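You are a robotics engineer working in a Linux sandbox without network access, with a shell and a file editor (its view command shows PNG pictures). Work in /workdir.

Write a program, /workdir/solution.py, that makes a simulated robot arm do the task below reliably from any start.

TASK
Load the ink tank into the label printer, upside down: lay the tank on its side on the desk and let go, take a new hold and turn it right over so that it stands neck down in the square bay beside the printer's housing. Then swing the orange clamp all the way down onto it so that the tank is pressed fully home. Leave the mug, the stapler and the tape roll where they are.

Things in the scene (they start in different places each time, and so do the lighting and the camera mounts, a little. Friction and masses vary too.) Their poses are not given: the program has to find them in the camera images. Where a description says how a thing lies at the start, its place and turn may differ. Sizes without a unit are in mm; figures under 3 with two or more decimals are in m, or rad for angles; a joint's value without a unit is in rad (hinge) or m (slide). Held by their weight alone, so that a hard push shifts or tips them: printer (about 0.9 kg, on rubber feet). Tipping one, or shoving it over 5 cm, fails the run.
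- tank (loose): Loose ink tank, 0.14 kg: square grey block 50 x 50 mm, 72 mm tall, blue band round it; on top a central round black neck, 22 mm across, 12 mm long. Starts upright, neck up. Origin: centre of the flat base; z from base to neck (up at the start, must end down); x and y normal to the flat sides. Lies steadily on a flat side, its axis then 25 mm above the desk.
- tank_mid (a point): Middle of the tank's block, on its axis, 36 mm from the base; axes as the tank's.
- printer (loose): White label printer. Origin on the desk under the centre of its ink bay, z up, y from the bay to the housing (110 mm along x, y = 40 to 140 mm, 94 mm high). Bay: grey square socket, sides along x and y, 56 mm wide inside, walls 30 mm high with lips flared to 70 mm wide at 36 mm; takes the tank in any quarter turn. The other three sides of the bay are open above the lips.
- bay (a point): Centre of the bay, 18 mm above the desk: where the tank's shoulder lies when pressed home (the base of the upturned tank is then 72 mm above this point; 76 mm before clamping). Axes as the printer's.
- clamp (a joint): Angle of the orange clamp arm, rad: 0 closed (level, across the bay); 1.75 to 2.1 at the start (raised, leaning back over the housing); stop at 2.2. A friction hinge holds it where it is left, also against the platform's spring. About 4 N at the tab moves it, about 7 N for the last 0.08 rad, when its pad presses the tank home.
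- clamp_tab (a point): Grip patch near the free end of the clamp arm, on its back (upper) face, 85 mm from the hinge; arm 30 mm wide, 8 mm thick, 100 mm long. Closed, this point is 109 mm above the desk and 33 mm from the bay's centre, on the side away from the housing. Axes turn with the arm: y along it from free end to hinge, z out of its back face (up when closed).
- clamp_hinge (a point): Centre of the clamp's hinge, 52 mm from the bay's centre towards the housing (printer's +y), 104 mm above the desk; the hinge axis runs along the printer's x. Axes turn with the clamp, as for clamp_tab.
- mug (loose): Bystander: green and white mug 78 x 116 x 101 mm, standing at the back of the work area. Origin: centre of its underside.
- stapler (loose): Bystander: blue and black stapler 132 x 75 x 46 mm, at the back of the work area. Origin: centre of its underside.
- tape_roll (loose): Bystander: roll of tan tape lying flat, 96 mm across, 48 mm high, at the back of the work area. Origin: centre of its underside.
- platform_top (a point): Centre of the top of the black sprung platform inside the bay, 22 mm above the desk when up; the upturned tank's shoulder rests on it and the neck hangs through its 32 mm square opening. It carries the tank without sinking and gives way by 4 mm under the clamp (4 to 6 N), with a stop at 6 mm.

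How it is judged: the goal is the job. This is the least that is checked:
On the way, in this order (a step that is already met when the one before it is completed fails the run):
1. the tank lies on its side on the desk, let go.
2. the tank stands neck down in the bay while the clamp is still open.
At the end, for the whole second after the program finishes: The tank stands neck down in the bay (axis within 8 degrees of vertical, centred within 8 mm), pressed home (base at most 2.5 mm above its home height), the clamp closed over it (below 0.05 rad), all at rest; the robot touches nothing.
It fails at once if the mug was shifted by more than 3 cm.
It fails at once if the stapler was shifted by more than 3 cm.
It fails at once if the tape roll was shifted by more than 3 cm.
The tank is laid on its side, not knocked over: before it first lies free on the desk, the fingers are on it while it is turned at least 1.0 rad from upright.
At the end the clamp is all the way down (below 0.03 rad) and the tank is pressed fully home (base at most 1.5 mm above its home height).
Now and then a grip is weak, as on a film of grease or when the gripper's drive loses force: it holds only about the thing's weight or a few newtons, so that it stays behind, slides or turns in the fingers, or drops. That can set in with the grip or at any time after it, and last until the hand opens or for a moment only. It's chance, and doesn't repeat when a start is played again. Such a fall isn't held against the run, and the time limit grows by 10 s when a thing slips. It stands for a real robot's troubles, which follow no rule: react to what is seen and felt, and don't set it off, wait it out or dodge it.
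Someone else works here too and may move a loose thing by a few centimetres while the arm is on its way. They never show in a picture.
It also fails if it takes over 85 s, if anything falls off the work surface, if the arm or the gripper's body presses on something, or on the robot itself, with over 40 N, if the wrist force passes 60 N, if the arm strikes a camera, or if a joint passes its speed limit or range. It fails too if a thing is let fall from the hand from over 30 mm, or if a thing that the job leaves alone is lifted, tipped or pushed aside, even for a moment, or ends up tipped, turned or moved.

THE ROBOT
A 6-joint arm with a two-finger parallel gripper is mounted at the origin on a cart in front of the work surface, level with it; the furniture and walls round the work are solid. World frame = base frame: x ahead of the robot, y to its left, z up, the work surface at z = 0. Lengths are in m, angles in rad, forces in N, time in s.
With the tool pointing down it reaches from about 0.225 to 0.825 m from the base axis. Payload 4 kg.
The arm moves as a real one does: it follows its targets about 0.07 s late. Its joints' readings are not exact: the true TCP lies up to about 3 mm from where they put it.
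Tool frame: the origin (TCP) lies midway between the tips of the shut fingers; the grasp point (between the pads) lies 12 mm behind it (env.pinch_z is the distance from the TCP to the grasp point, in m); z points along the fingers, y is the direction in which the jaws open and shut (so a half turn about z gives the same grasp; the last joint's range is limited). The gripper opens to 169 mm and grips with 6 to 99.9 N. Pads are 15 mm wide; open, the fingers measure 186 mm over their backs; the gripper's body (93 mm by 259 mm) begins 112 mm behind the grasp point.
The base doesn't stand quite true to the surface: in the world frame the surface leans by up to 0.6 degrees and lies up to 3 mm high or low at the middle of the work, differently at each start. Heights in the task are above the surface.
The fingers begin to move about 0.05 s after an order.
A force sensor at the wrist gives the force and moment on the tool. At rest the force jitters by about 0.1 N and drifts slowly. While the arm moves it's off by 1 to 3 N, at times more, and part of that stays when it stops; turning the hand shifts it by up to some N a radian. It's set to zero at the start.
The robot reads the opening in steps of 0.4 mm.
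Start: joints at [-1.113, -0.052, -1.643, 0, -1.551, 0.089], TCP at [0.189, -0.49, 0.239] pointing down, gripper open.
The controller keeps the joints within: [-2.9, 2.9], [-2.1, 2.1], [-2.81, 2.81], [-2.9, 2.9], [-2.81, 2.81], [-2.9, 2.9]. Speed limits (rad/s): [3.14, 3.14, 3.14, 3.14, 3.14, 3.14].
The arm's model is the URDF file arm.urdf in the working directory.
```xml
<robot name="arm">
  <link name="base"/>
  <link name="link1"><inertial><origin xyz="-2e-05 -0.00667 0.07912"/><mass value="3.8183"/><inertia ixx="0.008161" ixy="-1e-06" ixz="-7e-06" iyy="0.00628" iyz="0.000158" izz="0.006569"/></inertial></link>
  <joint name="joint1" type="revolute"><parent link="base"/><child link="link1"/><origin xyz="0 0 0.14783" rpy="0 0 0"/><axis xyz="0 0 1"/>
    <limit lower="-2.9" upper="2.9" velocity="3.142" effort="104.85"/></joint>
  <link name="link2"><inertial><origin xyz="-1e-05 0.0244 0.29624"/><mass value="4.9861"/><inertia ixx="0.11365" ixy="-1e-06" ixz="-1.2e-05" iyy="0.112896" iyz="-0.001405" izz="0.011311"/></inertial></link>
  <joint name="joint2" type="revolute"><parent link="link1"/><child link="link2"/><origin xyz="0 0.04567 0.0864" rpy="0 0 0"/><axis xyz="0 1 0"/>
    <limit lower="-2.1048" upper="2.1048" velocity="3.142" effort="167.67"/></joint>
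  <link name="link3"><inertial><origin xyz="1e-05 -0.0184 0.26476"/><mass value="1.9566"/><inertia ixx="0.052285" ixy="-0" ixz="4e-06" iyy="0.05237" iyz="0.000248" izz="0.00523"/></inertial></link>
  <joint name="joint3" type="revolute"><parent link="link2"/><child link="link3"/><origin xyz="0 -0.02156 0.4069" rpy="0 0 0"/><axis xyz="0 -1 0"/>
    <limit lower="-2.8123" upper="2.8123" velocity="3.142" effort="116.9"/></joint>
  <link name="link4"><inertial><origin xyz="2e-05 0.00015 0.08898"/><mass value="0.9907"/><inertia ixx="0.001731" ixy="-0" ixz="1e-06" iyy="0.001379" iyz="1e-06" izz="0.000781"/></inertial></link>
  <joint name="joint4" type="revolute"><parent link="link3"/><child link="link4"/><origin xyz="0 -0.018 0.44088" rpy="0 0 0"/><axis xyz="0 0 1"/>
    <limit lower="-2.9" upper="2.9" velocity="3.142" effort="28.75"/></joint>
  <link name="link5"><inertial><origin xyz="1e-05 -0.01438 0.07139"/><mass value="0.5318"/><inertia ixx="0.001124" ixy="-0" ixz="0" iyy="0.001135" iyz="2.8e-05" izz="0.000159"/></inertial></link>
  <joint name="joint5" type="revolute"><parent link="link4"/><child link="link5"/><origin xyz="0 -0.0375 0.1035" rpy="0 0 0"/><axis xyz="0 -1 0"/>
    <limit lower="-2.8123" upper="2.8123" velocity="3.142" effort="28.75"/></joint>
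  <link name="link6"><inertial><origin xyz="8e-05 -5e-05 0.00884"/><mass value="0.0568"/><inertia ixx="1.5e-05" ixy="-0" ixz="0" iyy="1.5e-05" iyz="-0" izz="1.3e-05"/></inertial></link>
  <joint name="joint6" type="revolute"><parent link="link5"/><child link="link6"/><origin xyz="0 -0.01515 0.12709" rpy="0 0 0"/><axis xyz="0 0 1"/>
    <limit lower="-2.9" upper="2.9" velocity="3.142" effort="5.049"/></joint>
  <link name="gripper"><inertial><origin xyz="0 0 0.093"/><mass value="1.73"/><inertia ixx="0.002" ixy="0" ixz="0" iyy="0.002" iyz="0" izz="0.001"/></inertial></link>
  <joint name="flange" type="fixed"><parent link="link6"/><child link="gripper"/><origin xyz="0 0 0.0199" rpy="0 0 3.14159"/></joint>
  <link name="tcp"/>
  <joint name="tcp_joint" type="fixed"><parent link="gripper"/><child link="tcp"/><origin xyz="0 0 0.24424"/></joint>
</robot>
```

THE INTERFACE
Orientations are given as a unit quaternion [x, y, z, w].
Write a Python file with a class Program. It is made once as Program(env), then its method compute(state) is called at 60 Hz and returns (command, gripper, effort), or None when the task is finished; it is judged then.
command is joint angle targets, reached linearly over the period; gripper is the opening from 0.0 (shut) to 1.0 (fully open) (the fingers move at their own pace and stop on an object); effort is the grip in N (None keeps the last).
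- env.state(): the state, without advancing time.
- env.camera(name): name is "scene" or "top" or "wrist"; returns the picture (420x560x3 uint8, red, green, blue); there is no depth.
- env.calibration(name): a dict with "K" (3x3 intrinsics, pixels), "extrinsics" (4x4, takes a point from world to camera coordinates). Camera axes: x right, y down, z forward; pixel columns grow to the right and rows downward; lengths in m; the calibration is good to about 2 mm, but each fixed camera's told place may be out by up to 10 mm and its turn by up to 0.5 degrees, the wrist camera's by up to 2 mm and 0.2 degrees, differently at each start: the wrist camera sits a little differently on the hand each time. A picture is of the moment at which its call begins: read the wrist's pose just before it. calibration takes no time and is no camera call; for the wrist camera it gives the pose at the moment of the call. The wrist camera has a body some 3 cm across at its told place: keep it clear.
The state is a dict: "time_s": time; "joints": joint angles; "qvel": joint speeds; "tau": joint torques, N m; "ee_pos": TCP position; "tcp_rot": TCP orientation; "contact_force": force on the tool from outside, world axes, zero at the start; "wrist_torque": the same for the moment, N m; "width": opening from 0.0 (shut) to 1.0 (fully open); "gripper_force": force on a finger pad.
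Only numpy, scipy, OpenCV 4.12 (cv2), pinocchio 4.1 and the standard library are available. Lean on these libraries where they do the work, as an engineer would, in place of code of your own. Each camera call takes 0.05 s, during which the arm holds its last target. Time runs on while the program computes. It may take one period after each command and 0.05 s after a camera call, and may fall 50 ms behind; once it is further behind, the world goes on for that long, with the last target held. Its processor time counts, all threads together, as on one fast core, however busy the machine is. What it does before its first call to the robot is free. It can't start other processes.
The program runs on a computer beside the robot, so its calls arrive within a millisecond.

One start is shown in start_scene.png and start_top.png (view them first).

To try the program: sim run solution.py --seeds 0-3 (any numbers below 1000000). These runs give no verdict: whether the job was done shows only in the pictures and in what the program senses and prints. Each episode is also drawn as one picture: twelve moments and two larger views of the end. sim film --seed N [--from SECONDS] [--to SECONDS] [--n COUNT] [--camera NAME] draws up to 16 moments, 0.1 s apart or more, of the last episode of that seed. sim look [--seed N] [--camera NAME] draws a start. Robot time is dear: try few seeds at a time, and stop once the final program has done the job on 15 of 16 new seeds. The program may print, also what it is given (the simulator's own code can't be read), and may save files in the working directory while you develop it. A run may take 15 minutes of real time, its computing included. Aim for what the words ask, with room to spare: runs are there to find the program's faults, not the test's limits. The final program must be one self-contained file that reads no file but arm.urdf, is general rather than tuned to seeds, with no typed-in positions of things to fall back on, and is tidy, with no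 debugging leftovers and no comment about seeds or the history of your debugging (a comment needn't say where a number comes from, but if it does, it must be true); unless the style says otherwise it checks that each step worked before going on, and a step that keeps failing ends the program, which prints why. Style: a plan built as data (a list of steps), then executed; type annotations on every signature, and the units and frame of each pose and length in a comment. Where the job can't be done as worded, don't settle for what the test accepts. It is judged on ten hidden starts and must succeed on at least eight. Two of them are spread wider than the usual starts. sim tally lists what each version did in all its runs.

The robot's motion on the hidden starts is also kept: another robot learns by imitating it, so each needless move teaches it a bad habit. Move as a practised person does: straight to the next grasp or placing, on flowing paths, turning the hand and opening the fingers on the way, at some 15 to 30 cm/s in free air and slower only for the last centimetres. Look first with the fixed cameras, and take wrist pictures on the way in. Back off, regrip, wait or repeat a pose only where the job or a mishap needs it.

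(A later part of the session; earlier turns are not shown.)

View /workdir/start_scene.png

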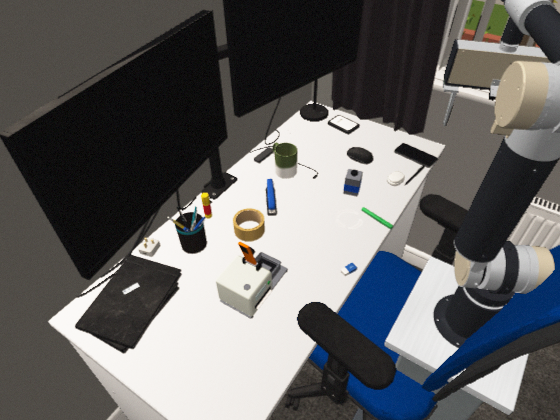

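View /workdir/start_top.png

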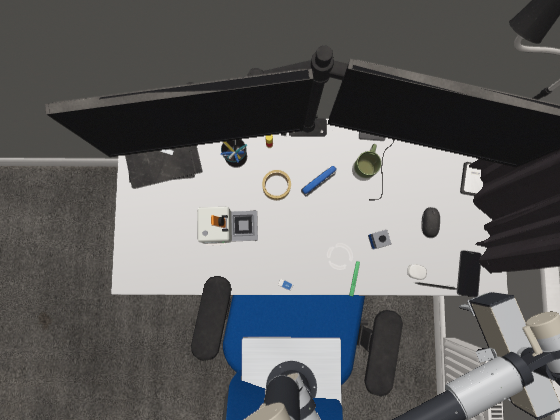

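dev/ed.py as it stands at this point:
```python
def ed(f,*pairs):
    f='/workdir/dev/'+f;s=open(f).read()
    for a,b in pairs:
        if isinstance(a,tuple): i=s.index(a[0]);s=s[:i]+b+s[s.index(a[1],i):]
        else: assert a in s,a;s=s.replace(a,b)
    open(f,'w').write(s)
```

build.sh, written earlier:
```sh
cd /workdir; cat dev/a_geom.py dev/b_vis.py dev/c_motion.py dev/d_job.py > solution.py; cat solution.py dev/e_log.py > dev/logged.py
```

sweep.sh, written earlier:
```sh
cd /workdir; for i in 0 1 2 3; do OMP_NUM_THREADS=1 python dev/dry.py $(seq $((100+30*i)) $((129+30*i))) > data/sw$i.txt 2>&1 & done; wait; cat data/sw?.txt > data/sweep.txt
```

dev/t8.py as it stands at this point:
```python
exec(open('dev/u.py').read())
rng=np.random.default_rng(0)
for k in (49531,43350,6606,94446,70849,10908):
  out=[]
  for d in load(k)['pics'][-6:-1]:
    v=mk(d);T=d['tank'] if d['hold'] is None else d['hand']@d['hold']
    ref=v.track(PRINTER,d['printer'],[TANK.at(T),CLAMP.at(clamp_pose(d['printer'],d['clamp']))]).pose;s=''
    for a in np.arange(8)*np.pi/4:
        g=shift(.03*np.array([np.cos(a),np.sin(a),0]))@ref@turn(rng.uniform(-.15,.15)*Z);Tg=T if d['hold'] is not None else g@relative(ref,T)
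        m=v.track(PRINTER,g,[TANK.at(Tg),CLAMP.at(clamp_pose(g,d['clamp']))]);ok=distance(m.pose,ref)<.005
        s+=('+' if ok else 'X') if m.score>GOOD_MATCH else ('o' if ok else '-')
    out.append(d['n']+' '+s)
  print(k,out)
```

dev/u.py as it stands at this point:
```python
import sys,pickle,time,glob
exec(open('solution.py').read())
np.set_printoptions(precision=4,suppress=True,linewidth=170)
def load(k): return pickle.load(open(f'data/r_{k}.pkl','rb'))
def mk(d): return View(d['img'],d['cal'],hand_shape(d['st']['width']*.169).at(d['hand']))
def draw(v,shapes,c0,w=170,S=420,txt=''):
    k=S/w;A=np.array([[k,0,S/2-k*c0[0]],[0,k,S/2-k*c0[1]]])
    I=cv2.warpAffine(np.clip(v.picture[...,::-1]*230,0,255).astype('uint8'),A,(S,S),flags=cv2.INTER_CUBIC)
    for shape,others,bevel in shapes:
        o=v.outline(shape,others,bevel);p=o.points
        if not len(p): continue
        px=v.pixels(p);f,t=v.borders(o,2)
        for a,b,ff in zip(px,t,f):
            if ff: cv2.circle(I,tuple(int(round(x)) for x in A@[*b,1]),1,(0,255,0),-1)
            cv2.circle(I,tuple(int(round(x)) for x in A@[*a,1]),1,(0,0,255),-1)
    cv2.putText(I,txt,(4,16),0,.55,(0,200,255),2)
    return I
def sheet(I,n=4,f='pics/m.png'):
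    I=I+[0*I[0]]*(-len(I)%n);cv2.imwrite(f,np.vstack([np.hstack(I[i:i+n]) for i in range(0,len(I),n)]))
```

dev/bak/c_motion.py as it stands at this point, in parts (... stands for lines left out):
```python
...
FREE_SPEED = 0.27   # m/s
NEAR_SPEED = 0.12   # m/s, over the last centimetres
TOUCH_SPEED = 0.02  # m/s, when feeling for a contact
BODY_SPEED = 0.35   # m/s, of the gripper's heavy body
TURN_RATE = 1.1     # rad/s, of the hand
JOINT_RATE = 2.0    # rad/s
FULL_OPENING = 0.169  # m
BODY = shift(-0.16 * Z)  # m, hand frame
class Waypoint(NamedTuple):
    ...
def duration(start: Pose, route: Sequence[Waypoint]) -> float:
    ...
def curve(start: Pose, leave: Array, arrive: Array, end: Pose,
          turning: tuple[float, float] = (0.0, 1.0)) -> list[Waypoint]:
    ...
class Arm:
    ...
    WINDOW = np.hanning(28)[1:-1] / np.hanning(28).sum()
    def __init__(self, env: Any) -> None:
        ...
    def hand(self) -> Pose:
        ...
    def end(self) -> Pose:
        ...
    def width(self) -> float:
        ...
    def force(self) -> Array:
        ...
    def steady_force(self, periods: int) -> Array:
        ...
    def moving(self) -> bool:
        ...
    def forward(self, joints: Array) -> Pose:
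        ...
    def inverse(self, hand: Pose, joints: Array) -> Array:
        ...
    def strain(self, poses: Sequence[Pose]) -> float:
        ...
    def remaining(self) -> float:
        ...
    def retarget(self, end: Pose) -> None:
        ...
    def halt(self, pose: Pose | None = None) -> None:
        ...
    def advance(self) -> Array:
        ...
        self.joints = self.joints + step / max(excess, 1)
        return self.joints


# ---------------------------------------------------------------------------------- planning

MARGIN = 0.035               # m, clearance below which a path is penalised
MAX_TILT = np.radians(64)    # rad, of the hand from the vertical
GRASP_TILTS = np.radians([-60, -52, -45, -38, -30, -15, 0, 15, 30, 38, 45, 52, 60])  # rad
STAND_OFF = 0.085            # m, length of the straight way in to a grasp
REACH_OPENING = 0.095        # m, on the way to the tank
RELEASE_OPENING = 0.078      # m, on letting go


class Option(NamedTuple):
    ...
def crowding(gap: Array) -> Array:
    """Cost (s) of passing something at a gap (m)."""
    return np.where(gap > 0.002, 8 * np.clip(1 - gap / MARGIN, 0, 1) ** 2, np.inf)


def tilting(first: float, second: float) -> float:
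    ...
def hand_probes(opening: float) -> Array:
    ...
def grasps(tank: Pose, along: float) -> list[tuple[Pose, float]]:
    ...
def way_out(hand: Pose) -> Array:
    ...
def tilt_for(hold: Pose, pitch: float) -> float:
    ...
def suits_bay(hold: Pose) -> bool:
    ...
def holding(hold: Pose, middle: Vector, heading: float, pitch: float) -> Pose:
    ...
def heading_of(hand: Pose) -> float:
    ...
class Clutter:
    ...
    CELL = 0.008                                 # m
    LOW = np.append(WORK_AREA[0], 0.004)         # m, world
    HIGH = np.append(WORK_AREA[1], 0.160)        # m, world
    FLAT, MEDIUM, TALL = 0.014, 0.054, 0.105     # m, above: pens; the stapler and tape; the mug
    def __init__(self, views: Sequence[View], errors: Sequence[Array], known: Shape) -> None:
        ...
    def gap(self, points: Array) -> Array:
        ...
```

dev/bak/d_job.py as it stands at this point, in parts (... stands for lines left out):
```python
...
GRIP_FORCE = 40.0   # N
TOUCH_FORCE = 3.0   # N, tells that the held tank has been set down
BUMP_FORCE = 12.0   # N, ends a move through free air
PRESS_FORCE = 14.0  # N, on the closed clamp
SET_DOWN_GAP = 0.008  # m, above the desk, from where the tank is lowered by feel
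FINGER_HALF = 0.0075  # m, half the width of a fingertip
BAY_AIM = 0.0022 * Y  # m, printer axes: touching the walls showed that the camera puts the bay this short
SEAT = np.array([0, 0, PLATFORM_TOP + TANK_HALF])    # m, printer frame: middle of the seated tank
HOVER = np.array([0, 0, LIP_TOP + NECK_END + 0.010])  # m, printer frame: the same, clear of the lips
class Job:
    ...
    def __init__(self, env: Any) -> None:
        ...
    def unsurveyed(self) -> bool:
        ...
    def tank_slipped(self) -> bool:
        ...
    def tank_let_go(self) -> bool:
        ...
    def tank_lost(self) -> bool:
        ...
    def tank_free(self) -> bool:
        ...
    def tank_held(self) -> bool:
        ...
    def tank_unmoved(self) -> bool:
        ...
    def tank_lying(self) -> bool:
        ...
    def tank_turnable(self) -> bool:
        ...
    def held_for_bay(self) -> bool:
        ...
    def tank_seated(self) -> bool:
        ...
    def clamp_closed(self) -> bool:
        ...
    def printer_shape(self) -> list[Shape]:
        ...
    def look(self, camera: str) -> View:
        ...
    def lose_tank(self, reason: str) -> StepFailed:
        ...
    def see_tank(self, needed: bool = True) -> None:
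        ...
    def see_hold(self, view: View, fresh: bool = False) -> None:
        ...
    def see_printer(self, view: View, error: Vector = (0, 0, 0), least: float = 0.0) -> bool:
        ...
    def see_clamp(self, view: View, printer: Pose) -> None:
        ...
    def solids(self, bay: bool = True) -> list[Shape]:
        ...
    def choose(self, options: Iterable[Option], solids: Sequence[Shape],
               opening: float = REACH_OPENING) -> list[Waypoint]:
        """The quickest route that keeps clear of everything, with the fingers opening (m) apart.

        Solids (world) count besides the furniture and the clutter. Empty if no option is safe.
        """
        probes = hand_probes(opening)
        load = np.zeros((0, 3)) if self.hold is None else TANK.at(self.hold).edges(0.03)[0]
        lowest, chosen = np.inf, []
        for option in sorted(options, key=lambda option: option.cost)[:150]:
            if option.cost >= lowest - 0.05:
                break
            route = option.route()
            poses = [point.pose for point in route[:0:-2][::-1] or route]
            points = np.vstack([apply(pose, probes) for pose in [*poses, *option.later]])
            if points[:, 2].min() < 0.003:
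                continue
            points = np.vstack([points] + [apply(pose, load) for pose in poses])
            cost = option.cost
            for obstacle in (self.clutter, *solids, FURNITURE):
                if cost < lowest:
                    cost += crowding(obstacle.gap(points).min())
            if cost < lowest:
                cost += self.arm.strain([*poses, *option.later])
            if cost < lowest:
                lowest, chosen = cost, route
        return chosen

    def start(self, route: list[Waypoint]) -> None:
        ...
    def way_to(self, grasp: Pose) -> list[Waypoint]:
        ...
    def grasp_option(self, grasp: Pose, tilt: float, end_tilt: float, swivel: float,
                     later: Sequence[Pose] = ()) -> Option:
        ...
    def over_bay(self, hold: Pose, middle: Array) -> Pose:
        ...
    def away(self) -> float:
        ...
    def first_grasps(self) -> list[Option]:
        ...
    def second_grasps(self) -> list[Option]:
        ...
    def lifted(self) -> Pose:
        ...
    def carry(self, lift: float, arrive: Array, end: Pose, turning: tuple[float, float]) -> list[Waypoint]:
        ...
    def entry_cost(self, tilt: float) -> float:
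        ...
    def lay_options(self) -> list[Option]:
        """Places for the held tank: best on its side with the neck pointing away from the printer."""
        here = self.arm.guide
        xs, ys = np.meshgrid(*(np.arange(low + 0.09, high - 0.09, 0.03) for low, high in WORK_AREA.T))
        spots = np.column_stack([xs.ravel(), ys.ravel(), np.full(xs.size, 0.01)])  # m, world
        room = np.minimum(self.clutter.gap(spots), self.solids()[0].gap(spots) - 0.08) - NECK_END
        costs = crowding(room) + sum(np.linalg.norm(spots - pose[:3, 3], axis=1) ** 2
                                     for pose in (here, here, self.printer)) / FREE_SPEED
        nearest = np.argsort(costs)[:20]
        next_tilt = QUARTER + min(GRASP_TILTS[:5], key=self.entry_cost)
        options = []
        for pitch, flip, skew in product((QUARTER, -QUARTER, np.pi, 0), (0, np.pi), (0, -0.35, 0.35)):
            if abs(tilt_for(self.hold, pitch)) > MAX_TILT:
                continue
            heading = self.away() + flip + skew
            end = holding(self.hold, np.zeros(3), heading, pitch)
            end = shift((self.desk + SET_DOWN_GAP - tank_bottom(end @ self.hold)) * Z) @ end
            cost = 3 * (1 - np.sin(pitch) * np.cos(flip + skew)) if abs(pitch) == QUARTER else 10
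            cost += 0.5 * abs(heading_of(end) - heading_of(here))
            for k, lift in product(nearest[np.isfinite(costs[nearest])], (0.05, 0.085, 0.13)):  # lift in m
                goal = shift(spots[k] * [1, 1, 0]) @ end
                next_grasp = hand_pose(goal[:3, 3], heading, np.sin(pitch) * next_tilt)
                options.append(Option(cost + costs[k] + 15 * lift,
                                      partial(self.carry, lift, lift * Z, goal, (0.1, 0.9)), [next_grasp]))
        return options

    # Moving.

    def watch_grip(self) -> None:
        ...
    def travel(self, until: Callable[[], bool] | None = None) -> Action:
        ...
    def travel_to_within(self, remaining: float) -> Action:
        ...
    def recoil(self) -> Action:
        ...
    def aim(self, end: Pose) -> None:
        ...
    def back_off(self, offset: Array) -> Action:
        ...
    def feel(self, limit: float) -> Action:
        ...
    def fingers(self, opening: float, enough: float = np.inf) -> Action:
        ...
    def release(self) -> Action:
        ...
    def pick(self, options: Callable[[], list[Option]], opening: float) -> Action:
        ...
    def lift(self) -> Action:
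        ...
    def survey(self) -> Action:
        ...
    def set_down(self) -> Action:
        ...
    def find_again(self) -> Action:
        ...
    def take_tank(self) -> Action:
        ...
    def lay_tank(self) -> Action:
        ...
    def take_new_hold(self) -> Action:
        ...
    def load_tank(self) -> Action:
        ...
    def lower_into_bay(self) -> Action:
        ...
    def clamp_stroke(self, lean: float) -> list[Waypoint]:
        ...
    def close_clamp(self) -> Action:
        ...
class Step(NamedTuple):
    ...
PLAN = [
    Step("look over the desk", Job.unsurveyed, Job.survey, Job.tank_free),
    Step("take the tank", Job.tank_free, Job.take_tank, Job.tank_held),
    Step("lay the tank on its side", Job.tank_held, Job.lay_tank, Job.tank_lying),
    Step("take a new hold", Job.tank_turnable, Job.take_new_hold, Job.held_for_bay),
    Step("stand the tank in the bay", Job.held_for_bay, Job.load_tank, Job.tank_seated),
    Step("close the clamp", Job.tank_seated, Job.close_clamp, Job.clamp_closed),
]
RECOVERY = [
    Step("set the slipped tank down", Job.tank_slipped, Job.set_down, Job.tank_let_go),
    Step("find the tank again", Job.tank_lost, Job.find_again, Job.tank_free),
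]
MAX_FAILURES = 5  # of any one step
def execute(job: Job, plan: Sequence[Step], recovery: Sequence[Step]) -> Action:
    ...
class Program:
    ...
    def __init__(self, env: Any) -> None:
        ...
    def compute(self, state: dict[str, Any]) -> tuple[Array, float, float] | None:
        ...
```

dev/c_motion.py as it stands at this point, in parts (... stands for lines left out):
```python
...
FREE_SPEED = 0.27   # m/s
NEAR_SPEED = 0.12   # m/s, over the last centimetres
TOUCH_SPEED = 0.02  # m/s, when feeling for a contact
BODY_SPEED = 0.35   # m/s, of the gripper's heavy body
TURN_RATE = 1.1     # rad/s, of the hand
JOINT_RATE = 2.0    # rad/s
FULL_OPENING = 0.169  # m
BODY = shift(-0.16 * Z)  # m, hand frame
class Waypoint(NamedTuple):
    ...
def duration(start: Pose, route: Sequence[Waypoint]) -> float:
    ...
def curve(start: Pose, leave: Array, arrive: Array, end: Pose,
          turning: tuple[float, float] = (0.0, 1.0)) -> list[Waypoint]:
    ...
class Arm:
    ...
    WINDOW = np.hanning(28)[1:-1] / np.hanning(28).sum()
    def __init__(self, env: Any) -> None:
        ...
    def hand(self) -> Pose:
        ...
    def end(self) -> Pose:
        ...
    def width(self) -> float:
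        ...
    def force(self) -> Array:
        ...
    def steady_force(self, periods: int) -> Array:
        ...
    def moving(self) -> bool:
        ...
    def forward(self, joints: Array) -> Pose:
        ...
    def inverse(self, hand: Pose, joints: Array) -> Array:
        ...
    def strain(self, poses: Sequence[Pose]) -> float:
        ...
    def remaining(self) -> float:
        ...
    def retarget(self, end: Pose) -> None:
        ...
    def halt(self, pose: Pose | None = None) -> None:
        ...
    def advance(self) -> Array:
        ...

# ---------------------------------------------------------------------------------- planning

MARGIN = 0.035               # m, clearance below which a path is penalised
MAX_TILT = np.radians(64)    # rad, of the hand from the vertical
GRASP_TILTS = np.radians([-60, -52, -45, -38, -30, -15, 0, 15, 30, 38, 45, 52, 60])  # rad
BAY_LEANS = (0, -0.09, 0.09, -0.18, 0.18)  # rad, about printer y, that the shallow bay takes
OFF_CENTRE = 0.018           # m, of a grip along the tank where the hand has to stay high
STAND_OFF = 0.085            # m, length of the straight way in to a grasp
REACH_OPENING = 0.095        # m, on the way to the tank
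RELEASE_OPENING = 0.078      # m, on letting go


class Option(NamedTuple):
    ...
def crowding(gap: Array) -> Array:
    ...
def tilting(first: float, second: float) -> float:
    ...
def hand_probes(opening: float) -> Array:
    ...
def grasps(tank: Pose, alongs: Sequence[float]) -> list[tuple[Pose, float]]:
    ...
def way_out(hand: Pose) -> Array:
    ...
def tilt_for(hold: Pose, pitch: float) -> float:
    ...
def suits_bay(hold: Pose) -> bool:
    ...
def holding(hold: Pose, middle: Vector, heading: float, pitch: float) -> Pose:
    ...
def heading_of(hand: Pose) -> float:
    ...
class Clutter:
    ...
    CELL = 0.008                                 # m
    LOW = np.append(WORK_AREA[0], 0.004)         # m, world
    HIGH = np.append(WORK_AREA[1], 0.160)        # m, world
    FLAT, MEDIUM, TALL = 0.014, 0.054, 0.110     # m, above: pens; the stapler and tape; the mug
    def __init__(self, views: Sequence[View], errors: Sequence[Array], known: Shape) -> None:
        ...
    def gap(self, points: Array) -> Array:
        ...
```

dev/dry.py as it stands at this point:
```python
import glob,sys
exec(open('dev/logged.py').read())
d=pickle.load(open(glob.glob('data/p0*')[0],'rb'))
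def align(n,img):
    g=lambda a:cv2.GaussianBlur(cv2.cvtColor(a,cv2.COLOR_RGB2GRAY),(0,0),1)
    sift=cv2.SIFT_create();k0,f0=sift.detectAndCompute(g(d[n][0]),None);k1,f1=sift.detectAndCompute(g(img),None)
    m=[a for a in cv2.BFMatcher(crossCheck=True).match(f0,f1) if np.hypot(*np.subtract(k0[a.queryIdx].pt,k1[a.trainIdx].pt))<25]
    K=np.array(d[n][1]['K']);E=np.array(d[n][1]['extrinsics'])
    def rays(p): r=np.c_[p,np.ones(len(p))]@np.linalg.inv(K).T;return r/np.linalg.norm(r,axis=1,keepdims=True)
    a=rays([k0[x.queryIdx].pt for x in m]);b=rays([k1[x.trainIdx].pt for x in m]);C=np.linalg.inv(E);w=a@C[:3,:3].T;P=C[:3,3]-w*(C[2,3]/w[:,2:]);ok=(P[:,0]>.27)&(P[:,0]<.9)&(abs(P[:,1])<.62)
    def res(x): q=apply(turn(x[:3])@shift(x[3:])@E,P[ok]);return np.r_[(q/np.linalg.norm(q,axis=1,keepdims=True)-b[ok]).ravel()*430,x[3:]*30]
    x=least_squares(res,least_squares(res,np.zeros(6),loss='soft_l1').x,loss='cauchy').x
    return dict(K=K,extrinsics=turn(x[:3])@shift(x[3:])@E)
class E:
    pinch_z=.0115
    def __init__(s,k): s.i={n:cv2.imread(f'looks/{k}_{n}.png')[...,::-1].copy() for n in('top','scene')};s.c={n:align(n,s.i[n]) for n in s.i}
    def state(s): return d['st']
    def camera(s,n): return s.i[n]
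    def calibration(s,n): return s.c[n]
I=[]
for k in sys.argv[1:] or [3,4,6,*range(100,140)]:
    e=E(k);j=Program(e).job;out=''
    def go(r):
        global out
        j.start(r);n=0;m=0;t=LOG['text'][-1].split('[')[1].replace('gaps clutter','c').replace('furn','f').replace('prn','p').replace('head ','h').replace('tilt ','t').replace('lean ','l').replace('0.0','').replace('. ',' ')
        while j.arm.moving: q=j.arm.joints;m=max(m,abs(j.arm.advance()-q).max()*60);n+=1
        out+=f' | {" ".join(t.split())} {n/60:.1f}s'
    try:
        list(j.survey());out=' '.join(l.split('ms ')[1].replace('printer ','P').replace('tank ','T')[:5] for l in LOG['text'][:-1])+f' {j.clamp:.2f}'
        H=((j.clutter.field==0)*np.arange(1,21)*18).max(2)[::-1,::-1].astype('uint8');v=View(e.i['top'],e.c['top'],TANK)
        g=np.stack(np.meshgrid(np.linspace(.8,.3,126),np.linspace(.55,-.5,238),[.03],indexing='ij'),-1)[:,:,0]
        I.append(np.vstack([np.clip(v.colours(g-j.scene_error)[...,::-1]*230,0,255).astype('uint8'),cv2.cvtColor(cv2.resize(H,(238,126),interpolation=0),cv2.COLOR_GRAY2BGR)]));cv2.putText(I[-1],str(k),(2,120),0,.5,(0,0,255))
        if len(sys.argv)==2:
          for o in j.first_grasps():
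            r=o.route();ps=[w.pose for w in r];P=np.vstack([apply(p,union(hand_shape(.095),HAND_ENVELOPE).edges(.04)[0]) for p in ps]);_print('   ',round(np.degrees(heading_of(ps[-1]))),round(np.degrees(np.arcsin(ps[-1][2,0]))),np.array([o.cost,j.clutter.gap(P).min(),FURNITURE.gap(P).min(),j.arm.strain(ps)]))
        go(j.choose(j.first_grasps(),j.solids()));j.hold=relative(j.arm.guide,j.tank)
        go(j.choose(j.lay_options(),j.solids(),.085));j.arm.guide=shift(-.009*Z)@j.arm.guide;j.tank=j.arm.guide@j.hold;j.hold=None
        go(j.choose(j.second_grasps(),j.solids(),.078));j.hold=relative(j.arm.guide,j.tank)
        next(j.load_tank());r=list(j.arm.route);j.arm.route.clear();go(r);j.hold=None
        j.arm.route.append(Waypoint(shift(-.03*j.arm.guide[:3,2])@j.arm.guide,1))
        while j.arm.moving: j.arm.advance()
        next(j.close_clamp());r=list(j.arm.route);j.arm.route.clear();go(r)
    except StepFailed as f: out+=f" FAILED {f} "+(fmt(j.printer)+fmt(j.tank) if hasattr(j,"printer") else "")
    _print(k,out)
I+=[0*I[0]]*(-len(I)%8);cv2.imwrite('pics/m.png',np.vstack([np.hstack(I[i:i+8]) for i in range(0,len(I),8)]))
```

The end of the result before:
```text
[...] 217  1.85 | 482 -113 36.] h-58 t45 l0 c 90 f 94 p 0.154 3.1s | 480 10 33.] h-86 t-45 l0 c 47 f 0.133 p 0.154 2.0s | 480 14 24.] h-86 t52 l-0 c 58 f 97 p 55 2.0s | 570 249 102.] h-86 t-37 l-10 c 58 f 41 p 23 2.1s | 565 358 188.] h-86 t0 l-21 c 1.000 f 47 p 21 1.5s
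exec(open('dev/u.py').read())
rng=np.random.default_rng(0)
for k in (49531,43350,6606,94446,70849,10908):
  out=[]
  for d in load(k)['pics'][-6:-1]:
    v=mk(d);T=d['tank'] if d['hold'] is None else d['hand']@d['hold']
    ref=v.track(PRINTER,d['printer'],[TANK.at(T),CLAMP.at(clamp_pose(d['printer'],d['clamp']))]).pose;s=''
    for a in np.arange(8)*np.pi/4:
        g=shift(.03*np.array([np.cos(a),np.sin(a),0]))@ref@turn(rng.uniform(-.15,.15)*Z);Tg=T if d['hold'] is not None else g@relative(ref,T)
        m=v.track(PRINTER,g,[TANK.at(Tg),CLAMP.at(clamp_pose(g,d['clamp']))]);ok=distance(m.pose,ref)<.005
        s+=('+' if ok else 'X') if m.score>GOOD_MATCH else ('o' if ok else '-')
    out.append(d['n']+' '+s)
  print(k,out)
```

```bash
cd /workdir; for f in $(ls -t data/r_*.txt | head -16); do echo $f $(grep "track.*printer" $f | awk '{print $5}' | head -9); done; sed -i "s/m.score>GOOD_MATCH/m.score>FAIR_MATCH/; s/(49531,/(67986,15578,49531,/" dev/t8.py; python dev/t8.py; sim tally | tail -40
```

```text
data/r_15816.txt 0.83 0.79 0.88 0.90 0.89 0.92 0.91 0.91 0.90
data/r_67986.txt 0.82 0.74 0.86 0.89 0.91 0.86 0.69
data/r_15578.txt 0.87 0.75 0.83 0.89 0.93 0.91 0.94
data/r_37975.txt 0.78 0.73 0.77 0.79 0.88 0.79 0.70 0.78 0.86
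data/r_24051.txt 0.78 0.71 0.84 0.89 0.90 0.89 0.88 0.88 0.87
data/r_52017.txt 0.88 0.83 0.91 0.91 0.90 0.91 0.96 0.90 0.92
data/r_53282.txt 0.80 0.84 0.91 0.91 0.93 0.90 0.91 0.91 0.93
data/r_76991.txt 0.75 0.80 0.91 0.91 0.98 0.81 0.88 0.88 0.98
data/r_70849.txt 0.84 0.63 0.70 0.72 0.94 0.90 0.93
data/r_10908.txt 0.87 0.77 0.89 0.90 0.94 0.91 0.85
data/r_94446.txt 0.83 0.75 0.90 0.89 0.91 0.90 0.84
data/r_49531.txt 0.77 0.77 0.90 0.90 0.94 0.91 0.83
data/r_6606.txt 0.83 0.85 0.90 0.91 0.91 0.90 0.89
data/r_43350.txt 0.74 0.80 0.89 0.89 0.96 0.88 0.76
data/r_79342.txt 0.87 0.79 0.90 0.90 0.89 0.89 0.92 0.81
data/r_52645.txt 0.87 0.83 0.85 0.85 0.65 0.79 0.86 0.75 0.77
67986 ['scene +ooo--oo', 'wrist +++o+-++', 'wrist +oo+++++', 'wrist +o++++-+', 'wrist o--o-ooo']
15578 ['scene +oo++o++', 'wrist ++++++X+', 'wrist ++++++++', 'wrist oooo+o--', 'wrist o----ooo']
49531 ['scene +o++++o+', 'wrist ++++++-+', 'wrist ++++++++', 'wrist ++oo+--o', 'wrist ------oo']
43350 ['scene ++++++++', 'wrist ++++++-+', 'wrist +++++XX+', 'wrist +ooo+---', 'wrist -----o-o']
6606 ['scene ++++++++', 'wrist ++++++-+', 'wrist ++++++X+', 'wrist +++o++-+', 'wrist ----oo+o']
94446 ['scene +oo+ooo+', 'wrist ++++++X+', 'wrist ++++++X+', 'wrist ++oo++--', 'wrist -----ooo']
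70849 ['scene ----oo-o', 'wrist ++++X+oo', 'wrist ++++++++', 'wrist -+oo+o-o', 'wrist o---oooo']
10908 ['scene ++++oo++', 'wrist ++++++X+', 'wrist +++++++X', 'wrist -ooo++-o', 'wrist o----ooo']
versions 1-3: 3 runs
version 4, dev/logged.py: 2 runs, on seeds 0-1; peak wrist force 23 N, highest fall 0 mm, largest shift of a thing to be left alone 0 mm
version 5, dev/touch.py: 3 runs, on seeds 2-4; peak wrist force 21 N, highest fall 0 mm, largest shift of a thing to be left alone 0 mm
version 6, dev/logged.py: 4 runs, on seeds 3,5-6,134; peak wrist force 14 N, highest fall 40 mm, largest shift of a thing to be left alone 0 mm
version 7, dev/logged.py: 6 runs, on seeds 3,5-6,116,126-127; peak wrist force 18 N, highest fall 0 mm, largest shift of a thing to be left alone 0 mm
version 8, dev/drop.py: 1 runs, on seeds 7; peak wrist force 51 N, highest fall 8 mm, largest shift of a thing to be left alone 0 mm
version 9, dev/drop.py: 1 runs, on seeds 8; peak wrist force 19 N, highest fall 23 mm, largest shift of a thing to be left alone 0 mm
version 10, dev/drop.py: 1 runs, on seeds 7; peak wrist force 17 N, highest fall 32 mm, largest shift of a thing to be left alone 0 mm
version 11, dev/drop.py: 1 runs, on seeds 9; peak wrist force 6 N, highest fall 49 mm, largest shift of a thing to be left alone 0 mm
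version 12, dev/drop.py: 1 runs, on seeds 10; peak wrist force 19 N, highest fall 36 mm, largest shift of a thing to be left alone 0 mm
version 13, dev/drop.py: 1 runs, on seeds 9; peak wrist force 18 N, highest fall 25 mm, largest shift of a thing to be left alone 0 mm
version 14, dev/drop.py: 1 runs, on seeds 11; peak wrist force 16 N, highest fall 7 mm, largest shift of a thing to be left alone 0 mm
version 15, dev/logged.py: 3 runs, on seeds 153,182,189; peak wrist force 17 N, highest fall 0 mm, largest shift of a thing to be left alone 10 mm
The program as it stands hasn't run.
```

```bash
cd /workdir; sed -n 7,26p data/r_15578.txt; sim film --seed 153 --from 2 --to 7.5 --n 16 --camera scene; python - <<E
import pickle,numpy as np,cv2
I=[]
for k in (15578,15816,67986):
    L=pickle.load(open(f'data/r_{k}.pkl','rb'));s=[p['img'] for p in L['pics'] if p['n']=='scene']
    I.append(np.hstack([cv2.resize(cv2.absdiff(s[0],x)[110:270,160:360],None,fx=2,fy=2) for x in s[1:3]]))
cv2.imwrite('pics/m.png',np.vstack(I))
E
```

View /workdir/pics/m.png

```text
  0.69 see_clamp 78ms [0.88] 1.852
  0.85 choose 44ms [ 642. -276.   54.] head 6 tilt 30 lean 0 gaps clutter 0.016 furn 0.063 prn 0.335
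  2.78 track 20ms tank 0.94 [ 639.7 -314.6   32.5] rpy[ 0.  -0.   7.7] d=[ -2.4 -38.9  -3.5]
  2.78 choose 11ms [ 640. -315.   51.] head 8 tilt 30 lean 0 gaps clutter 0.032 furn 0.100 prn 0.369
  3.47 track 20ms tank 0.95 [ 640.8 -314.2   31.3] rpy[ 0.  -0.   7.8] d=[ 1.1  0.5 -1.2]
  4.50 see_hold 16ms [0.89] [-8.3  1.4 15.4] g=150.1 F=40.0
  4.66 choose 161ms [ 448. -157.   28.] head -100 tilt -60 lean 0 gaps clutter 0.002 furn 0.014 prn 0.287
  4.99 see_hold 12ms [0.88] [-8.3  1.4 15.4] g=150.1 F=40.0
  7.46 see_hold 16ms [0.9] [-8.3  1.4 15.4] g=150.1 F=40.0
  7.99 halt 0ms [ 449.  -158.2   23.8] rpy[-179.8   60.   -99.7] F=[ 1.2 -1.1  2.6]
  8.19 track 20ms tank 0.93 [ 450.6 -140.2   22.8] rpy[ 84.4  90.  -15.3] d=[-0.   0.5 -0.4]
  8.24 track 16ms tank 0.95 [ 459.  -132.9   22.8] rpy[ 84.4  90.  -16.2] d=[8.6 3.8 0. ]
  8.34 track 107ms printer 0.83 [501.  193.9  -5.2] rpy[ 0.  -0.   9.9] d=[ -8.9 -13.2  -0. ]
  8.34 choose 4ms [ 451. -136.   23.] head -100 tilt 38 lean -0 gaps clutter 0.046 furn 0.167 prn 0.148
  8.93 track 20ms tank 0.97 [ 451.3 -140.5   22.1] rpy[ 84.4  90.  -16.1] d=[ 0.7 -0.3 -0.7]
  9.64 track 20ms tank 0.96 [ 451.8 -143.1   21.9] rpy[ 84.4  90.  -16.1] d=[ 0.6 -2.5 -0.2]
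 10.78 see_hold 15ms [0.9] [5.9 1.5 4.1] g=52.1 F=40.0
 10.78 choose 3ms [494. 189.  96.] head -80 tilt -52 lean 0 gaps clutter 0.043 furn 0.079 prn 0.023
 11.12 see_hold 12ms [0.91] [5.9 1.5 4.1] g=52.1 F=40.0
 12.32 track 36ms printer 0.89 [501.2 193.7  -5.2] rpy[ 0.  -0.  10.2] d=[ 0.2 -0.2  0. ]
picture: /workdir/pics/part_2_153.png
```

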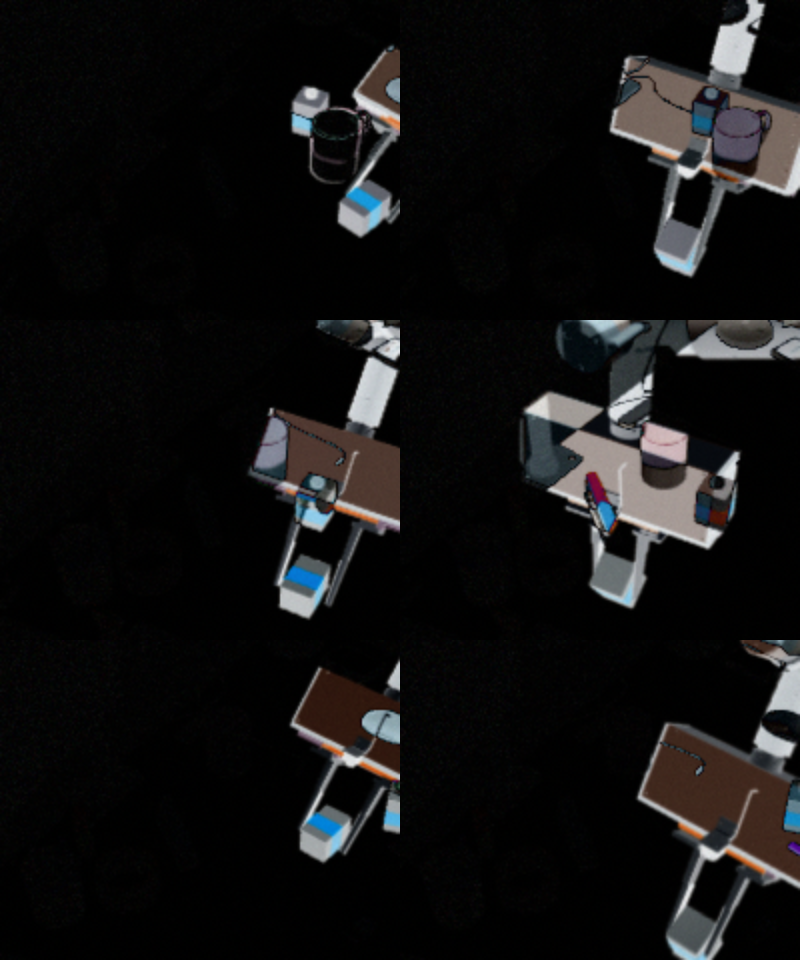

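View /workdir/pics/part_2_153.png

```bash
cd /workdir; python - <<E
exec(open('dev/logged.py').read())
L=pickle.load(open('data/r_15578.pkl','rb'));T=np.array(L['ticks'])
np.set_printoptions(precision=3)
for r in T[(T[:,0]>2.6)&(T[:,0]<8)][::6]: _print(r[:7])
E
```

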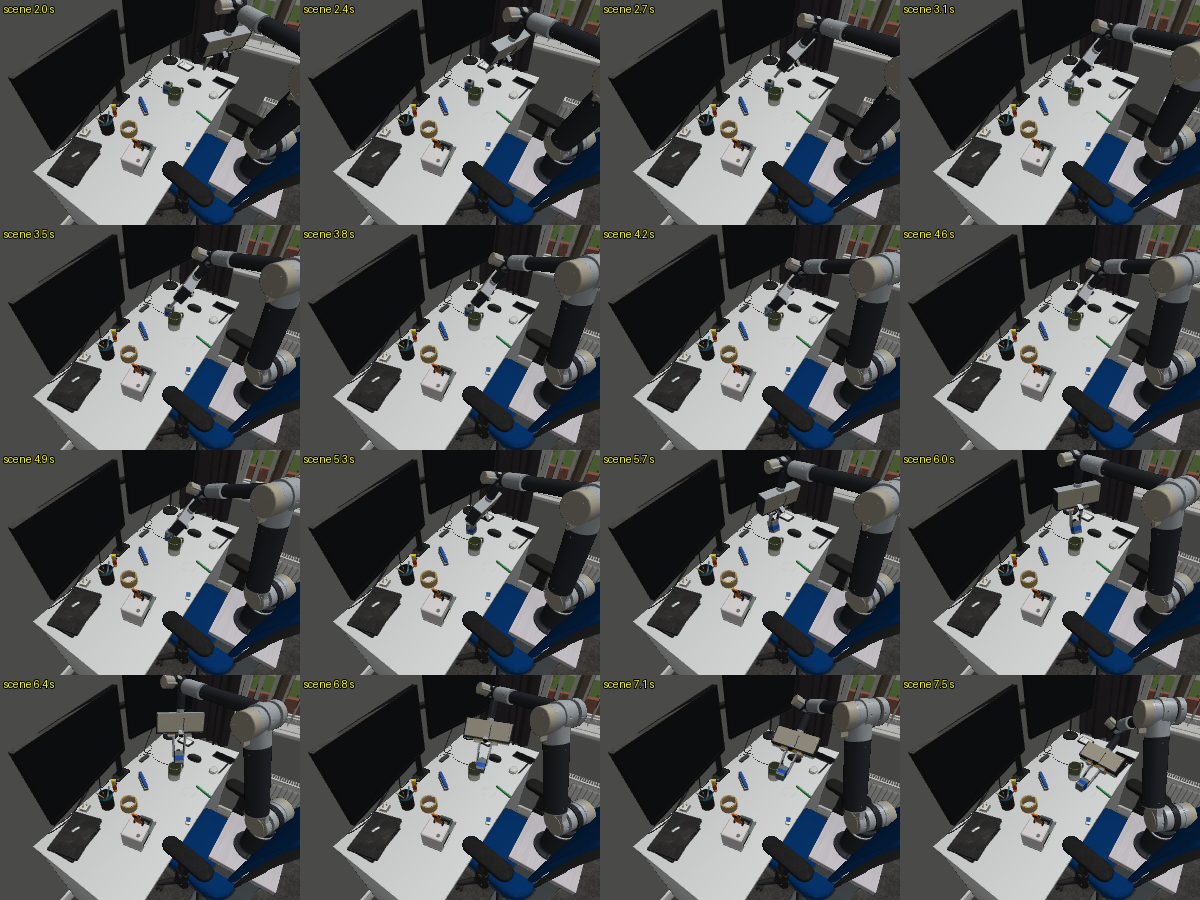

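```text
[ 2.617  0.55  -0.305  0.187 -0.993  2.103  1.048]
[ 2.717  0.571 -0.294  0.174 -0.604  1.593  1.446]
[ 2.867  0.589 -0.287  0.156 -0.333  0.807  3.473]
[ 2.967  0.603 -0.284  0.141 -0.07   1.126 -0.129]
[ 3.067  0.612 -0.282  0.133  0.061  2.72  -2.215]
[ 3.167  0.614 -0.297  0.133 -0.01   0.553  1.541]
[ 3.267  0.613 -0.314  0.128 -2.386 -4.617  1.701]
[ 3.367  0.616 -0.317  0.115 -0.818 -0.246 -0.279]
[ 3.517  0.623 -0.318  0.101 -0.936  0.632  0.955]
[ 3.617  0.627 -0.318  0.092 -0.37  -0.26   1.177]
[ 3.717  0.631 -0.317  0.08  -0.093  0.255 -0.125]
[ 3.817  0.635 -0.316  0.068  0.055  0.057 -0.389]
[ 3.917  0.639 -0.315  0.057  0.297  0.953 -0.285]
[ 4.017  0.643 -0.314  0.046  0.603 -0.355 -0.285]
[ 4.117  0.645 -0.312  0.04  -0.24  -0.006 -0.768]
[ 4.217  0.646 -0.311  0.038 -0.122 -0.036 -0.501]
[ 4.317  0.646 -0.312  0.038 -0.315  0.045 -0.07 ]
[ 4.417  0.646 -0.312  0.038 -0.286  0.237 -0.207]
[ 4.725  0.646 -0.312  0.038 -0.151  0.244 -0.387]
[ 4.825  0.646 -0.313  0.039  0.376 -0.091 -2.697]
[ 4.925  0.644 -0.312  0.045 -0.216  0.241 -3.939]
[ 5.075  0.642 -0.314  0.066 -1.978 -2.755 -5.262]
[ 5.175  0.638 -0.312  0.086  1.029 -1.449 -2.22 ]
[ 5.275  0.633 -0.308  0.108  0.272 -0.35  -1.023]
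[ 5.375  0.628 -0.301  0.125 -0.328 -1.079 -2.658]
[ 5.475  0.622 -0.293  0.139 -0.511 -0.05  -2.518]
[ 5.575  0.614 -0.287  0.15  -0.114  0.609 -0.026]
[ 5.675  0.605 -0.281  0.158  0.493 -0.683 -1.753]
[ 5.775  0.595 -0.273  0.166 -0.327  0.443 -0.89 ]
[ 5.875  0.585 -0.266  0.171 -0.245 -1.215 -1.611]
[ 5.975  0.575 -0.258  0.175 -0.495  0.176 -0.498]
[ 6.075  0.566 -0.249  0.178 -0.522 -0.021 -0.214]
[ 6.175  0.555 -0.24   0.179 -0.167 -0.818 -0.683]
[ 6.275  0.545 -0.231  0.178  0.301  0.515 -0.912]
[ 6.375  0.534 -0.222  0.176  1.087  1.73  -0.865]
[ 6.475  0.524 -0.213  0.173  0.86   0.773 -1.352]
[ 6.575  0.516 -0.205  0.17   0.589  0.459 -0.561]
[ 6.675  0.505 -0.199  0.163 -1.927 -1.783 -1.326]
[ 6.775  0.496 -0.191  0.155 -0.458  0.213 -2.519]
[ 6.875  0.487 -0.183  0.146 -0.486  0.342 -2.122]
[ 6.975  0.479 -0.176  0.135 -0.085 -1.133 -1.523]
[ 7.075  0.473 -0.17   0.123 -0.575  0.302 -1.811]
[ 7.175  0.467 -0.164  0.108 -0.447 -0.371 -2.093]
[ 7.275  0.461 -0.16   0.09  -0.54   0.123 -0.784]
[ 7.375  0.456 -0.157  0.068 -1.925 -0.113 -2.844]
[ 7.525  0.453 -0.153  0.043 -0.426 -0.545  1.899]
[ 7.625  0.452 -0.151  0.03   0.123  0.021 -3.107]
[ 7.725  0.451 -0.149  0.023  0.096 -0.765 -1.934]
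[ 7.825  0.451 -0.149  0.021  0.082 -0.612 -0.566]
[ 7.925  0.451 -0.149  0.019 -0.085 -0.504 -0.837]
```

```bash
cd /workdir/dev; python - <<'E'
from ed import ed
ed('c_motion.py',("    return np.where(gap > 0.002, 8 * np.clip(1 - gap / MARGIN, 0, 1) ** 2, np.inf)",
"    share = np.clip(gap, LEAST_GAP, MARGIN) / MARGIN\n    return np.where(gap > LEAST_GAP, 8 * (1 - share) ** 2 / share, np.inf)"),
("MAX_TILT = ","LEAST_GAP = 0.006            # m, clearance below which a path is refused\nMAX_TILT = "))
ed('d_job.py',
("poses = [point.pose for point in route[:0:-2][::-1] or route]","poses = [point.pose for point in route[1:] or route]"),
("self.arm.strain([*poses, *option.later])","self.arm.strain([*poses[::-2][::-1], *option.later])"),
(("        room = np.minimum(","    # Moving."),'''        room = np.minimum(self.clutter.gap(spots), self.solids()[0].gap(spots) - 0.08) - NECK_END
        spots, room = spots[room > LEAST_GAP] * [1, 1, 0], room[room > LEAST_GAP]
        spot_costs = crowding(room) + sum(np.linalg.norm(spots - pose[:3, 3], axis=1) ** 2
                                          for pose in (here, here, self.printer)) / FREE_SPEED
        next_tilt = QUARTER + min(GRASP_TILTS[:5], key=self.entry_cost)
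        probes, options = HAND_ENVELOPE.edges(0.04)[0], []
        for pitch, flip, skew in product((QUARTER, -QUARTER, np.pi, 0), (0, np.pi), LAY_SKEWS):
            if abs(tilt_for(self.hold, pitch)) > MAX_TILT:
                continue
            heading = self.away() + flip + skew
            end = holding(self.hold, np.zeros(3), heading, pitch)
            end = shift((self.desk + SET_DOWN_GAP - tank_bottom(end @ self.hold)) * Z) @ end
            next_grasp = hand_pose(TANK_WIDTH / 2 * Z, heading, np.sin(pitch) * next_tilt)
            body = np.vstack([apply(end, probes), apply(next_grasp, probes)])
            body = body[np.argsort(body[:, 2])[:len(probes)]]  # its lower half
            gaps = self.clutter.gap((spots[:, None] + body).reshape(-1, 3)).reshape(-1, len(body)).min(1)
            costs = spot_costs + 0.5 * abs(heading_of(end) - heading_of(here))
            costs += 3 * (1 - np.sin(pitch) * np.cos(flip + skew)) if abs(pitch) == QUARTER else 20
            for k, lift in product(np.argsort(costs + crowding(gaps))[:14], LIFTS):
                route = partial(self.carry, lift, lift * Z, shift(spots[k]) @ end, (0.1, 0.9))
                options.append(Option(costs[k] + 15 * lift, route, [shift(spots[k]) @ next_grasp]))
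        return options

'''))
ed('c_motion.py',("OFF_CENTRE = ","LAY_SKEWS = (0, -0.35, 0.35, -0.8, 0.8)    # rad, of the lying tank from the printer's axis\nLIFTS = (0.05, 0.085, 0.13, 0.2)  # m, upward handles of a carrying curve\nOFF_CENTRE = "))
ed('e_log.py',("r[::-2]","r"))
ed('dry.py',("out+=f' | {","out+=f' | {LOG[\"text\"][-1].split()[2]} {"))
E
sh build.sh; cd ..; sh dev/sweep.sh;  grep -E "FAILED|Error|[cfp] (0[0-9]|1[0-7]|-)|c 2[0-4]|[2-9][0-9][0-9]ms" data/sweep.txt | cut -c1-4,45-290; awk -F'|' '{split($3,a," ");print a[1]+0}' data/sweep.txt | sort -n | tr '\n' ' '
```

```text
106  | 21ms 582 -142 36.] h-7 t30 l0 c 72 f 78 p 0.174 3.1s | 11ms 480 -80 33.] h-92 t-60 l0 c 33 f 61 p 0.174 2.5s | 2ms 480 -76 24.] h-92 t38 l0 c 54 f 0.129 p 0.111 2.0s | 5ms 582 188 98.] h-92 t-52 l0 c 54 f 33 p 23 2.1s | 14ms 581 316 174.] h-92
116  | 56ms 625 -180 54.] h2 t60 l0 c 33 f 85 p 0.168 3.4s | 350ms 460 -95 33.] h-57 t-30 l0 c 33 f 88 p 0.163 3.0s | 3ms 448 -77 24.] h-57 t38 l0 c 74 f 0.210 p 60 1.5s | 4ms 463 147 98.] h-77 t-52 l0 c 74 f 0.119 p 23 2.1s | 10ms 437 259 182.] h-77
125  | 59ms 611 -172 36.] h-91 t30 l-0 c 59 f 09 p 0.302 3.3s | 165ms 450 10 33.] h-99 t-60 l0 c 35 f 22 p 0.210 1.9s | 3ms 451 14 24.] h-99 t38 l0 c 64 f 0.100 p 0.100 2.0s | 4ms 471 282 98.] h-99 t-52 l0 c 64 f 0.100 p 23 2.0s | 12ms 488 384 189.] 
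129  | 10ms 632 -236 36.] h26 t38 l0 c 43 f 70 p 0.164 3.0s | 363ms 450 -290 33.] h55 t-52 l0 c 36 f 45 p 98 2.1s | 4ms 448 -293 24.] h55 t38 l0 c 29 f 33 p 0.234 1.9s | 4ms 475 29 100.] h-79 t-52 l-5 c 29 f 33 p 23 3.1s | 10ms 455 147 178.] h-79 t0 
133  | 3ms 535 -192 36.] h-95 t45 l0 c 49 f 67 p 0.112 3.1s | 4ms 480 -80 33.] h-88 t-45 l0 c 39 f 89 p 0.112 1.9s | 2ms 480 -76 24.] h-88 t30 l0 c 42 f 0.141 p 83 1.6s | 6ms 597 118 98.] h-88 t-60 l0 c 42 f 30 p 24 2.1s | 16ms 588 234 184.] h-88 t0 
144  | 16ms 496 -248 36.] h-17 t30 l0 c 81 f 76 p 0.113 2.6s | 351ms 420 -320 33.] h58 t-60 l0 c 09 f 64 p 71 2.4s | 5ms 418 -323 24.] h58 t30 l0 c 59 f 29 p 0.273 1.9s | 4ms 485 16 98.] h-102 t-60 l0 c 59 f 29 p 24 3.5s | 10ms 508 123 186.] h-102 t0
148  | 72ms 661 -152 54.] h-6 t45 l0 c 20 f 79 p 0.196 3.3s | 235ms 391 -68 33.] h-87 t-45 l0 c 20 f 0.106 p 0.175 2.6s | 3ms 390 -46 24.] h-87 t38 l0 c 51 f 0.195 p 66 1.8s | 4ms 393 169 98.] h-87 t-52 l0 c 51 f 0.187 p 23 2.0s | 9ms 387 279 185.] h
150  | 66ms 637 -188 36.] h-1 t30 l-0 c 20 f 71 p 0.177 3.2s | 211ms 420 -80 33.] h-94 t-60 l0 c 20 f 71 p 0.165 2.8s | 3ms 420 -76 24.] h-94 t38 l0 c 76 f 0.172 p 72 2.0s | 4ms 495 141 98.] h-94 t-52 l0 c 76 f 0.126 p 23 2.0s | 10ms 504 260 179.] h-
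153  | 55ms 636 -288 54.] h6 t30 l0 c 10 f 63 p 0.336 3.0s | 241ms 439 -124 33.] h-126 t-60 l0 c 10 f 48 p 0.232 3.3s | 3ms 452 -107 24.] h-126 t38 l0 c 61 f 74 p 0.114 2.0s | 4ms 496 192 98.] h-81 t-52 l0 c 61 f 74 p 23 2.2s | 10ms 478 300 186.] h-8
162  | 70ms 631 -209 36.] h2 t52 l0 c 16 f 79 p 0.203 3.3s | 404ms 510 -50 33.] h-62 t-38 l0 c 16 f 32 p 0.137 2.9s | 3ms 508 -46 24.] h-62 t38 l0 c 60 f 0.136 p 55 1.6s | 4ms 508 161 98.] h-82 t-52 l0 c 59 f 85 p 23 2.1s | 10ms 495 250 195.] h-82 t0
164  | 27ms 660 -230 54.] h-31 t30 l-0 c 35 f 66 p 0.361 3.2s | 230ms 441 -66 33.] h-120 t-60 l0 c 34 f 32 p 0.246 2.8s | 8ms 459 -34 24.] h-120 t30 l0 c 54 f 0.106 p 0.126 1.9s | 5ms 399 265 112.] h-100 t-60 l0 c 54 f 0.106 p 30 2.1s | 10ms 418 369 
166  | 30ms 586 -312 54.] h-16 t30 l0 c 55 f 65 p 0.194 2.8s | 358ms 399 -274 33.] h62 t-60 l0 c 34 f 64 p 58 2.5s | 6ms 388 -294 24.] h62 t30 l0 c 54 f 54 p 0.278 1.9s | 5ms 474 49 98.] h-98 t-60 l0 c 52 f 54 p 24 3.5s | 10ms 492 174 173.] h-98 t0 l
168  | 15ms 523 -242 36.] h-5 t52 l0 c 51 f 84 p 0.298 2.9s | 214ms 480 -110 33.] h-63 t-38 l0 c 35 f 53 p 0.251 2.8s | 4ms 472 -94 24.] h-63 t52 l0 c 62 f 0.188 p 94 1.9s | 4ms 563 222 114.] h-83 t-38 l-5 c 62 f 37 p 27 2.1s | 11ms 551 339 181.] h-8
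179  | 31ms 584 -331 54.] h-26 t30 l0 c 56 f 64 p 0.282 2.8s | 117ms 410 -35 33.] h-122 t-60 l0 c 39 f 81 p 0.169 2.8s | 2ms 422 -17 24.] h-122 t38 l0 c 52 f 0.106 p 73 2.0s | 4ms 610 126 98.] h-102 t-52 l0 c 52 f 34 p 23 2.1s | 14ms 630 245 180.] h-
181  | 91ms 612 -218 54.] h67 t30 l-0 c 21 f 08 p 0.355 3.5s | 345ms 415 -37 33.] h-107 t-60 l0 c 21 f 16 p 0.162 3.6s | 3ms 421 -16 24.] h-107 t38 l0 c 41 f 0.135 p 64 2.0s | 4ms 452 196 98.] h-87 t-52 l0 c 41 f 0.125 p 23 2.1s | 8ms 445 325 170.] h
187  | 15ms 546 -230 36.] h-16 t30 l-0 c 47 f 74 p 0.113 2.8s | 68ms 450 -170 33.] h-116 t-60 l0 c 23 f 32 p 0.113 2.6s | 3ms 452 -166 24.] h-116 t45 l0 c 25 f 96 p 40 2.1s | 4ms 447 40 98.] h-96 t-45 l0 c 25 f 96 p 23 2.1s | 10ms 461 164 175.] h-96 
193  | 11ms 543 -275 36.] h-3 t52 l0 c 55 f 80 p 0.356 3.0s | 334ms 420 -110 33.] h-81 t-38 l0 c 55 f 0.150 p 0.299 3.0s | 3ms 419 -106 24.] h-81 t38 l0 c 63 f 0.203 p 0.180 1.6s | 5ms 527 248 98.] h-101 t-52 l0 c 63 f 73 p 23 2.1s | 12ms 544 349 191
196  | 14ms 438 -268 36.] h-111 t30 l-0 c 41 f 80 p 0.358 2.6s | 58ms 450 -140 33.] h-124 t-60 l0 c 41 f 0.107 p 0.324 1.9s | 3ms 460 -125 24.] h-124 t60 l0 c 19 f 22 p 87 2.3s | 7ms 589 243 116.] h-78 t-29 l-10 c 19 f 11 p 26 2.4s | 17ms 570 345 191
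3 3 3 3 4 4 4 4 4 4 4 4 4 4 4 4 4 4 4 4 4 4 6 6 7 7 7 7 7 7 7 7 7 8 8 8 8 8 9 9 9 10 10 10 10 10 10 11 11 11 12 12 12 12 13 14 14 14 14 14 15 16 17 18 18 18 18 19 19 20 22 25 27 28 30 31 31 33 34 38 41 52 56 58 63 68 69 79 83 87 88 91 101 103 104 110 117 117 118 131 132 139 144 146 158 163 165 193 211 214 230 235 241 334 345 350 351 358 363 404
```

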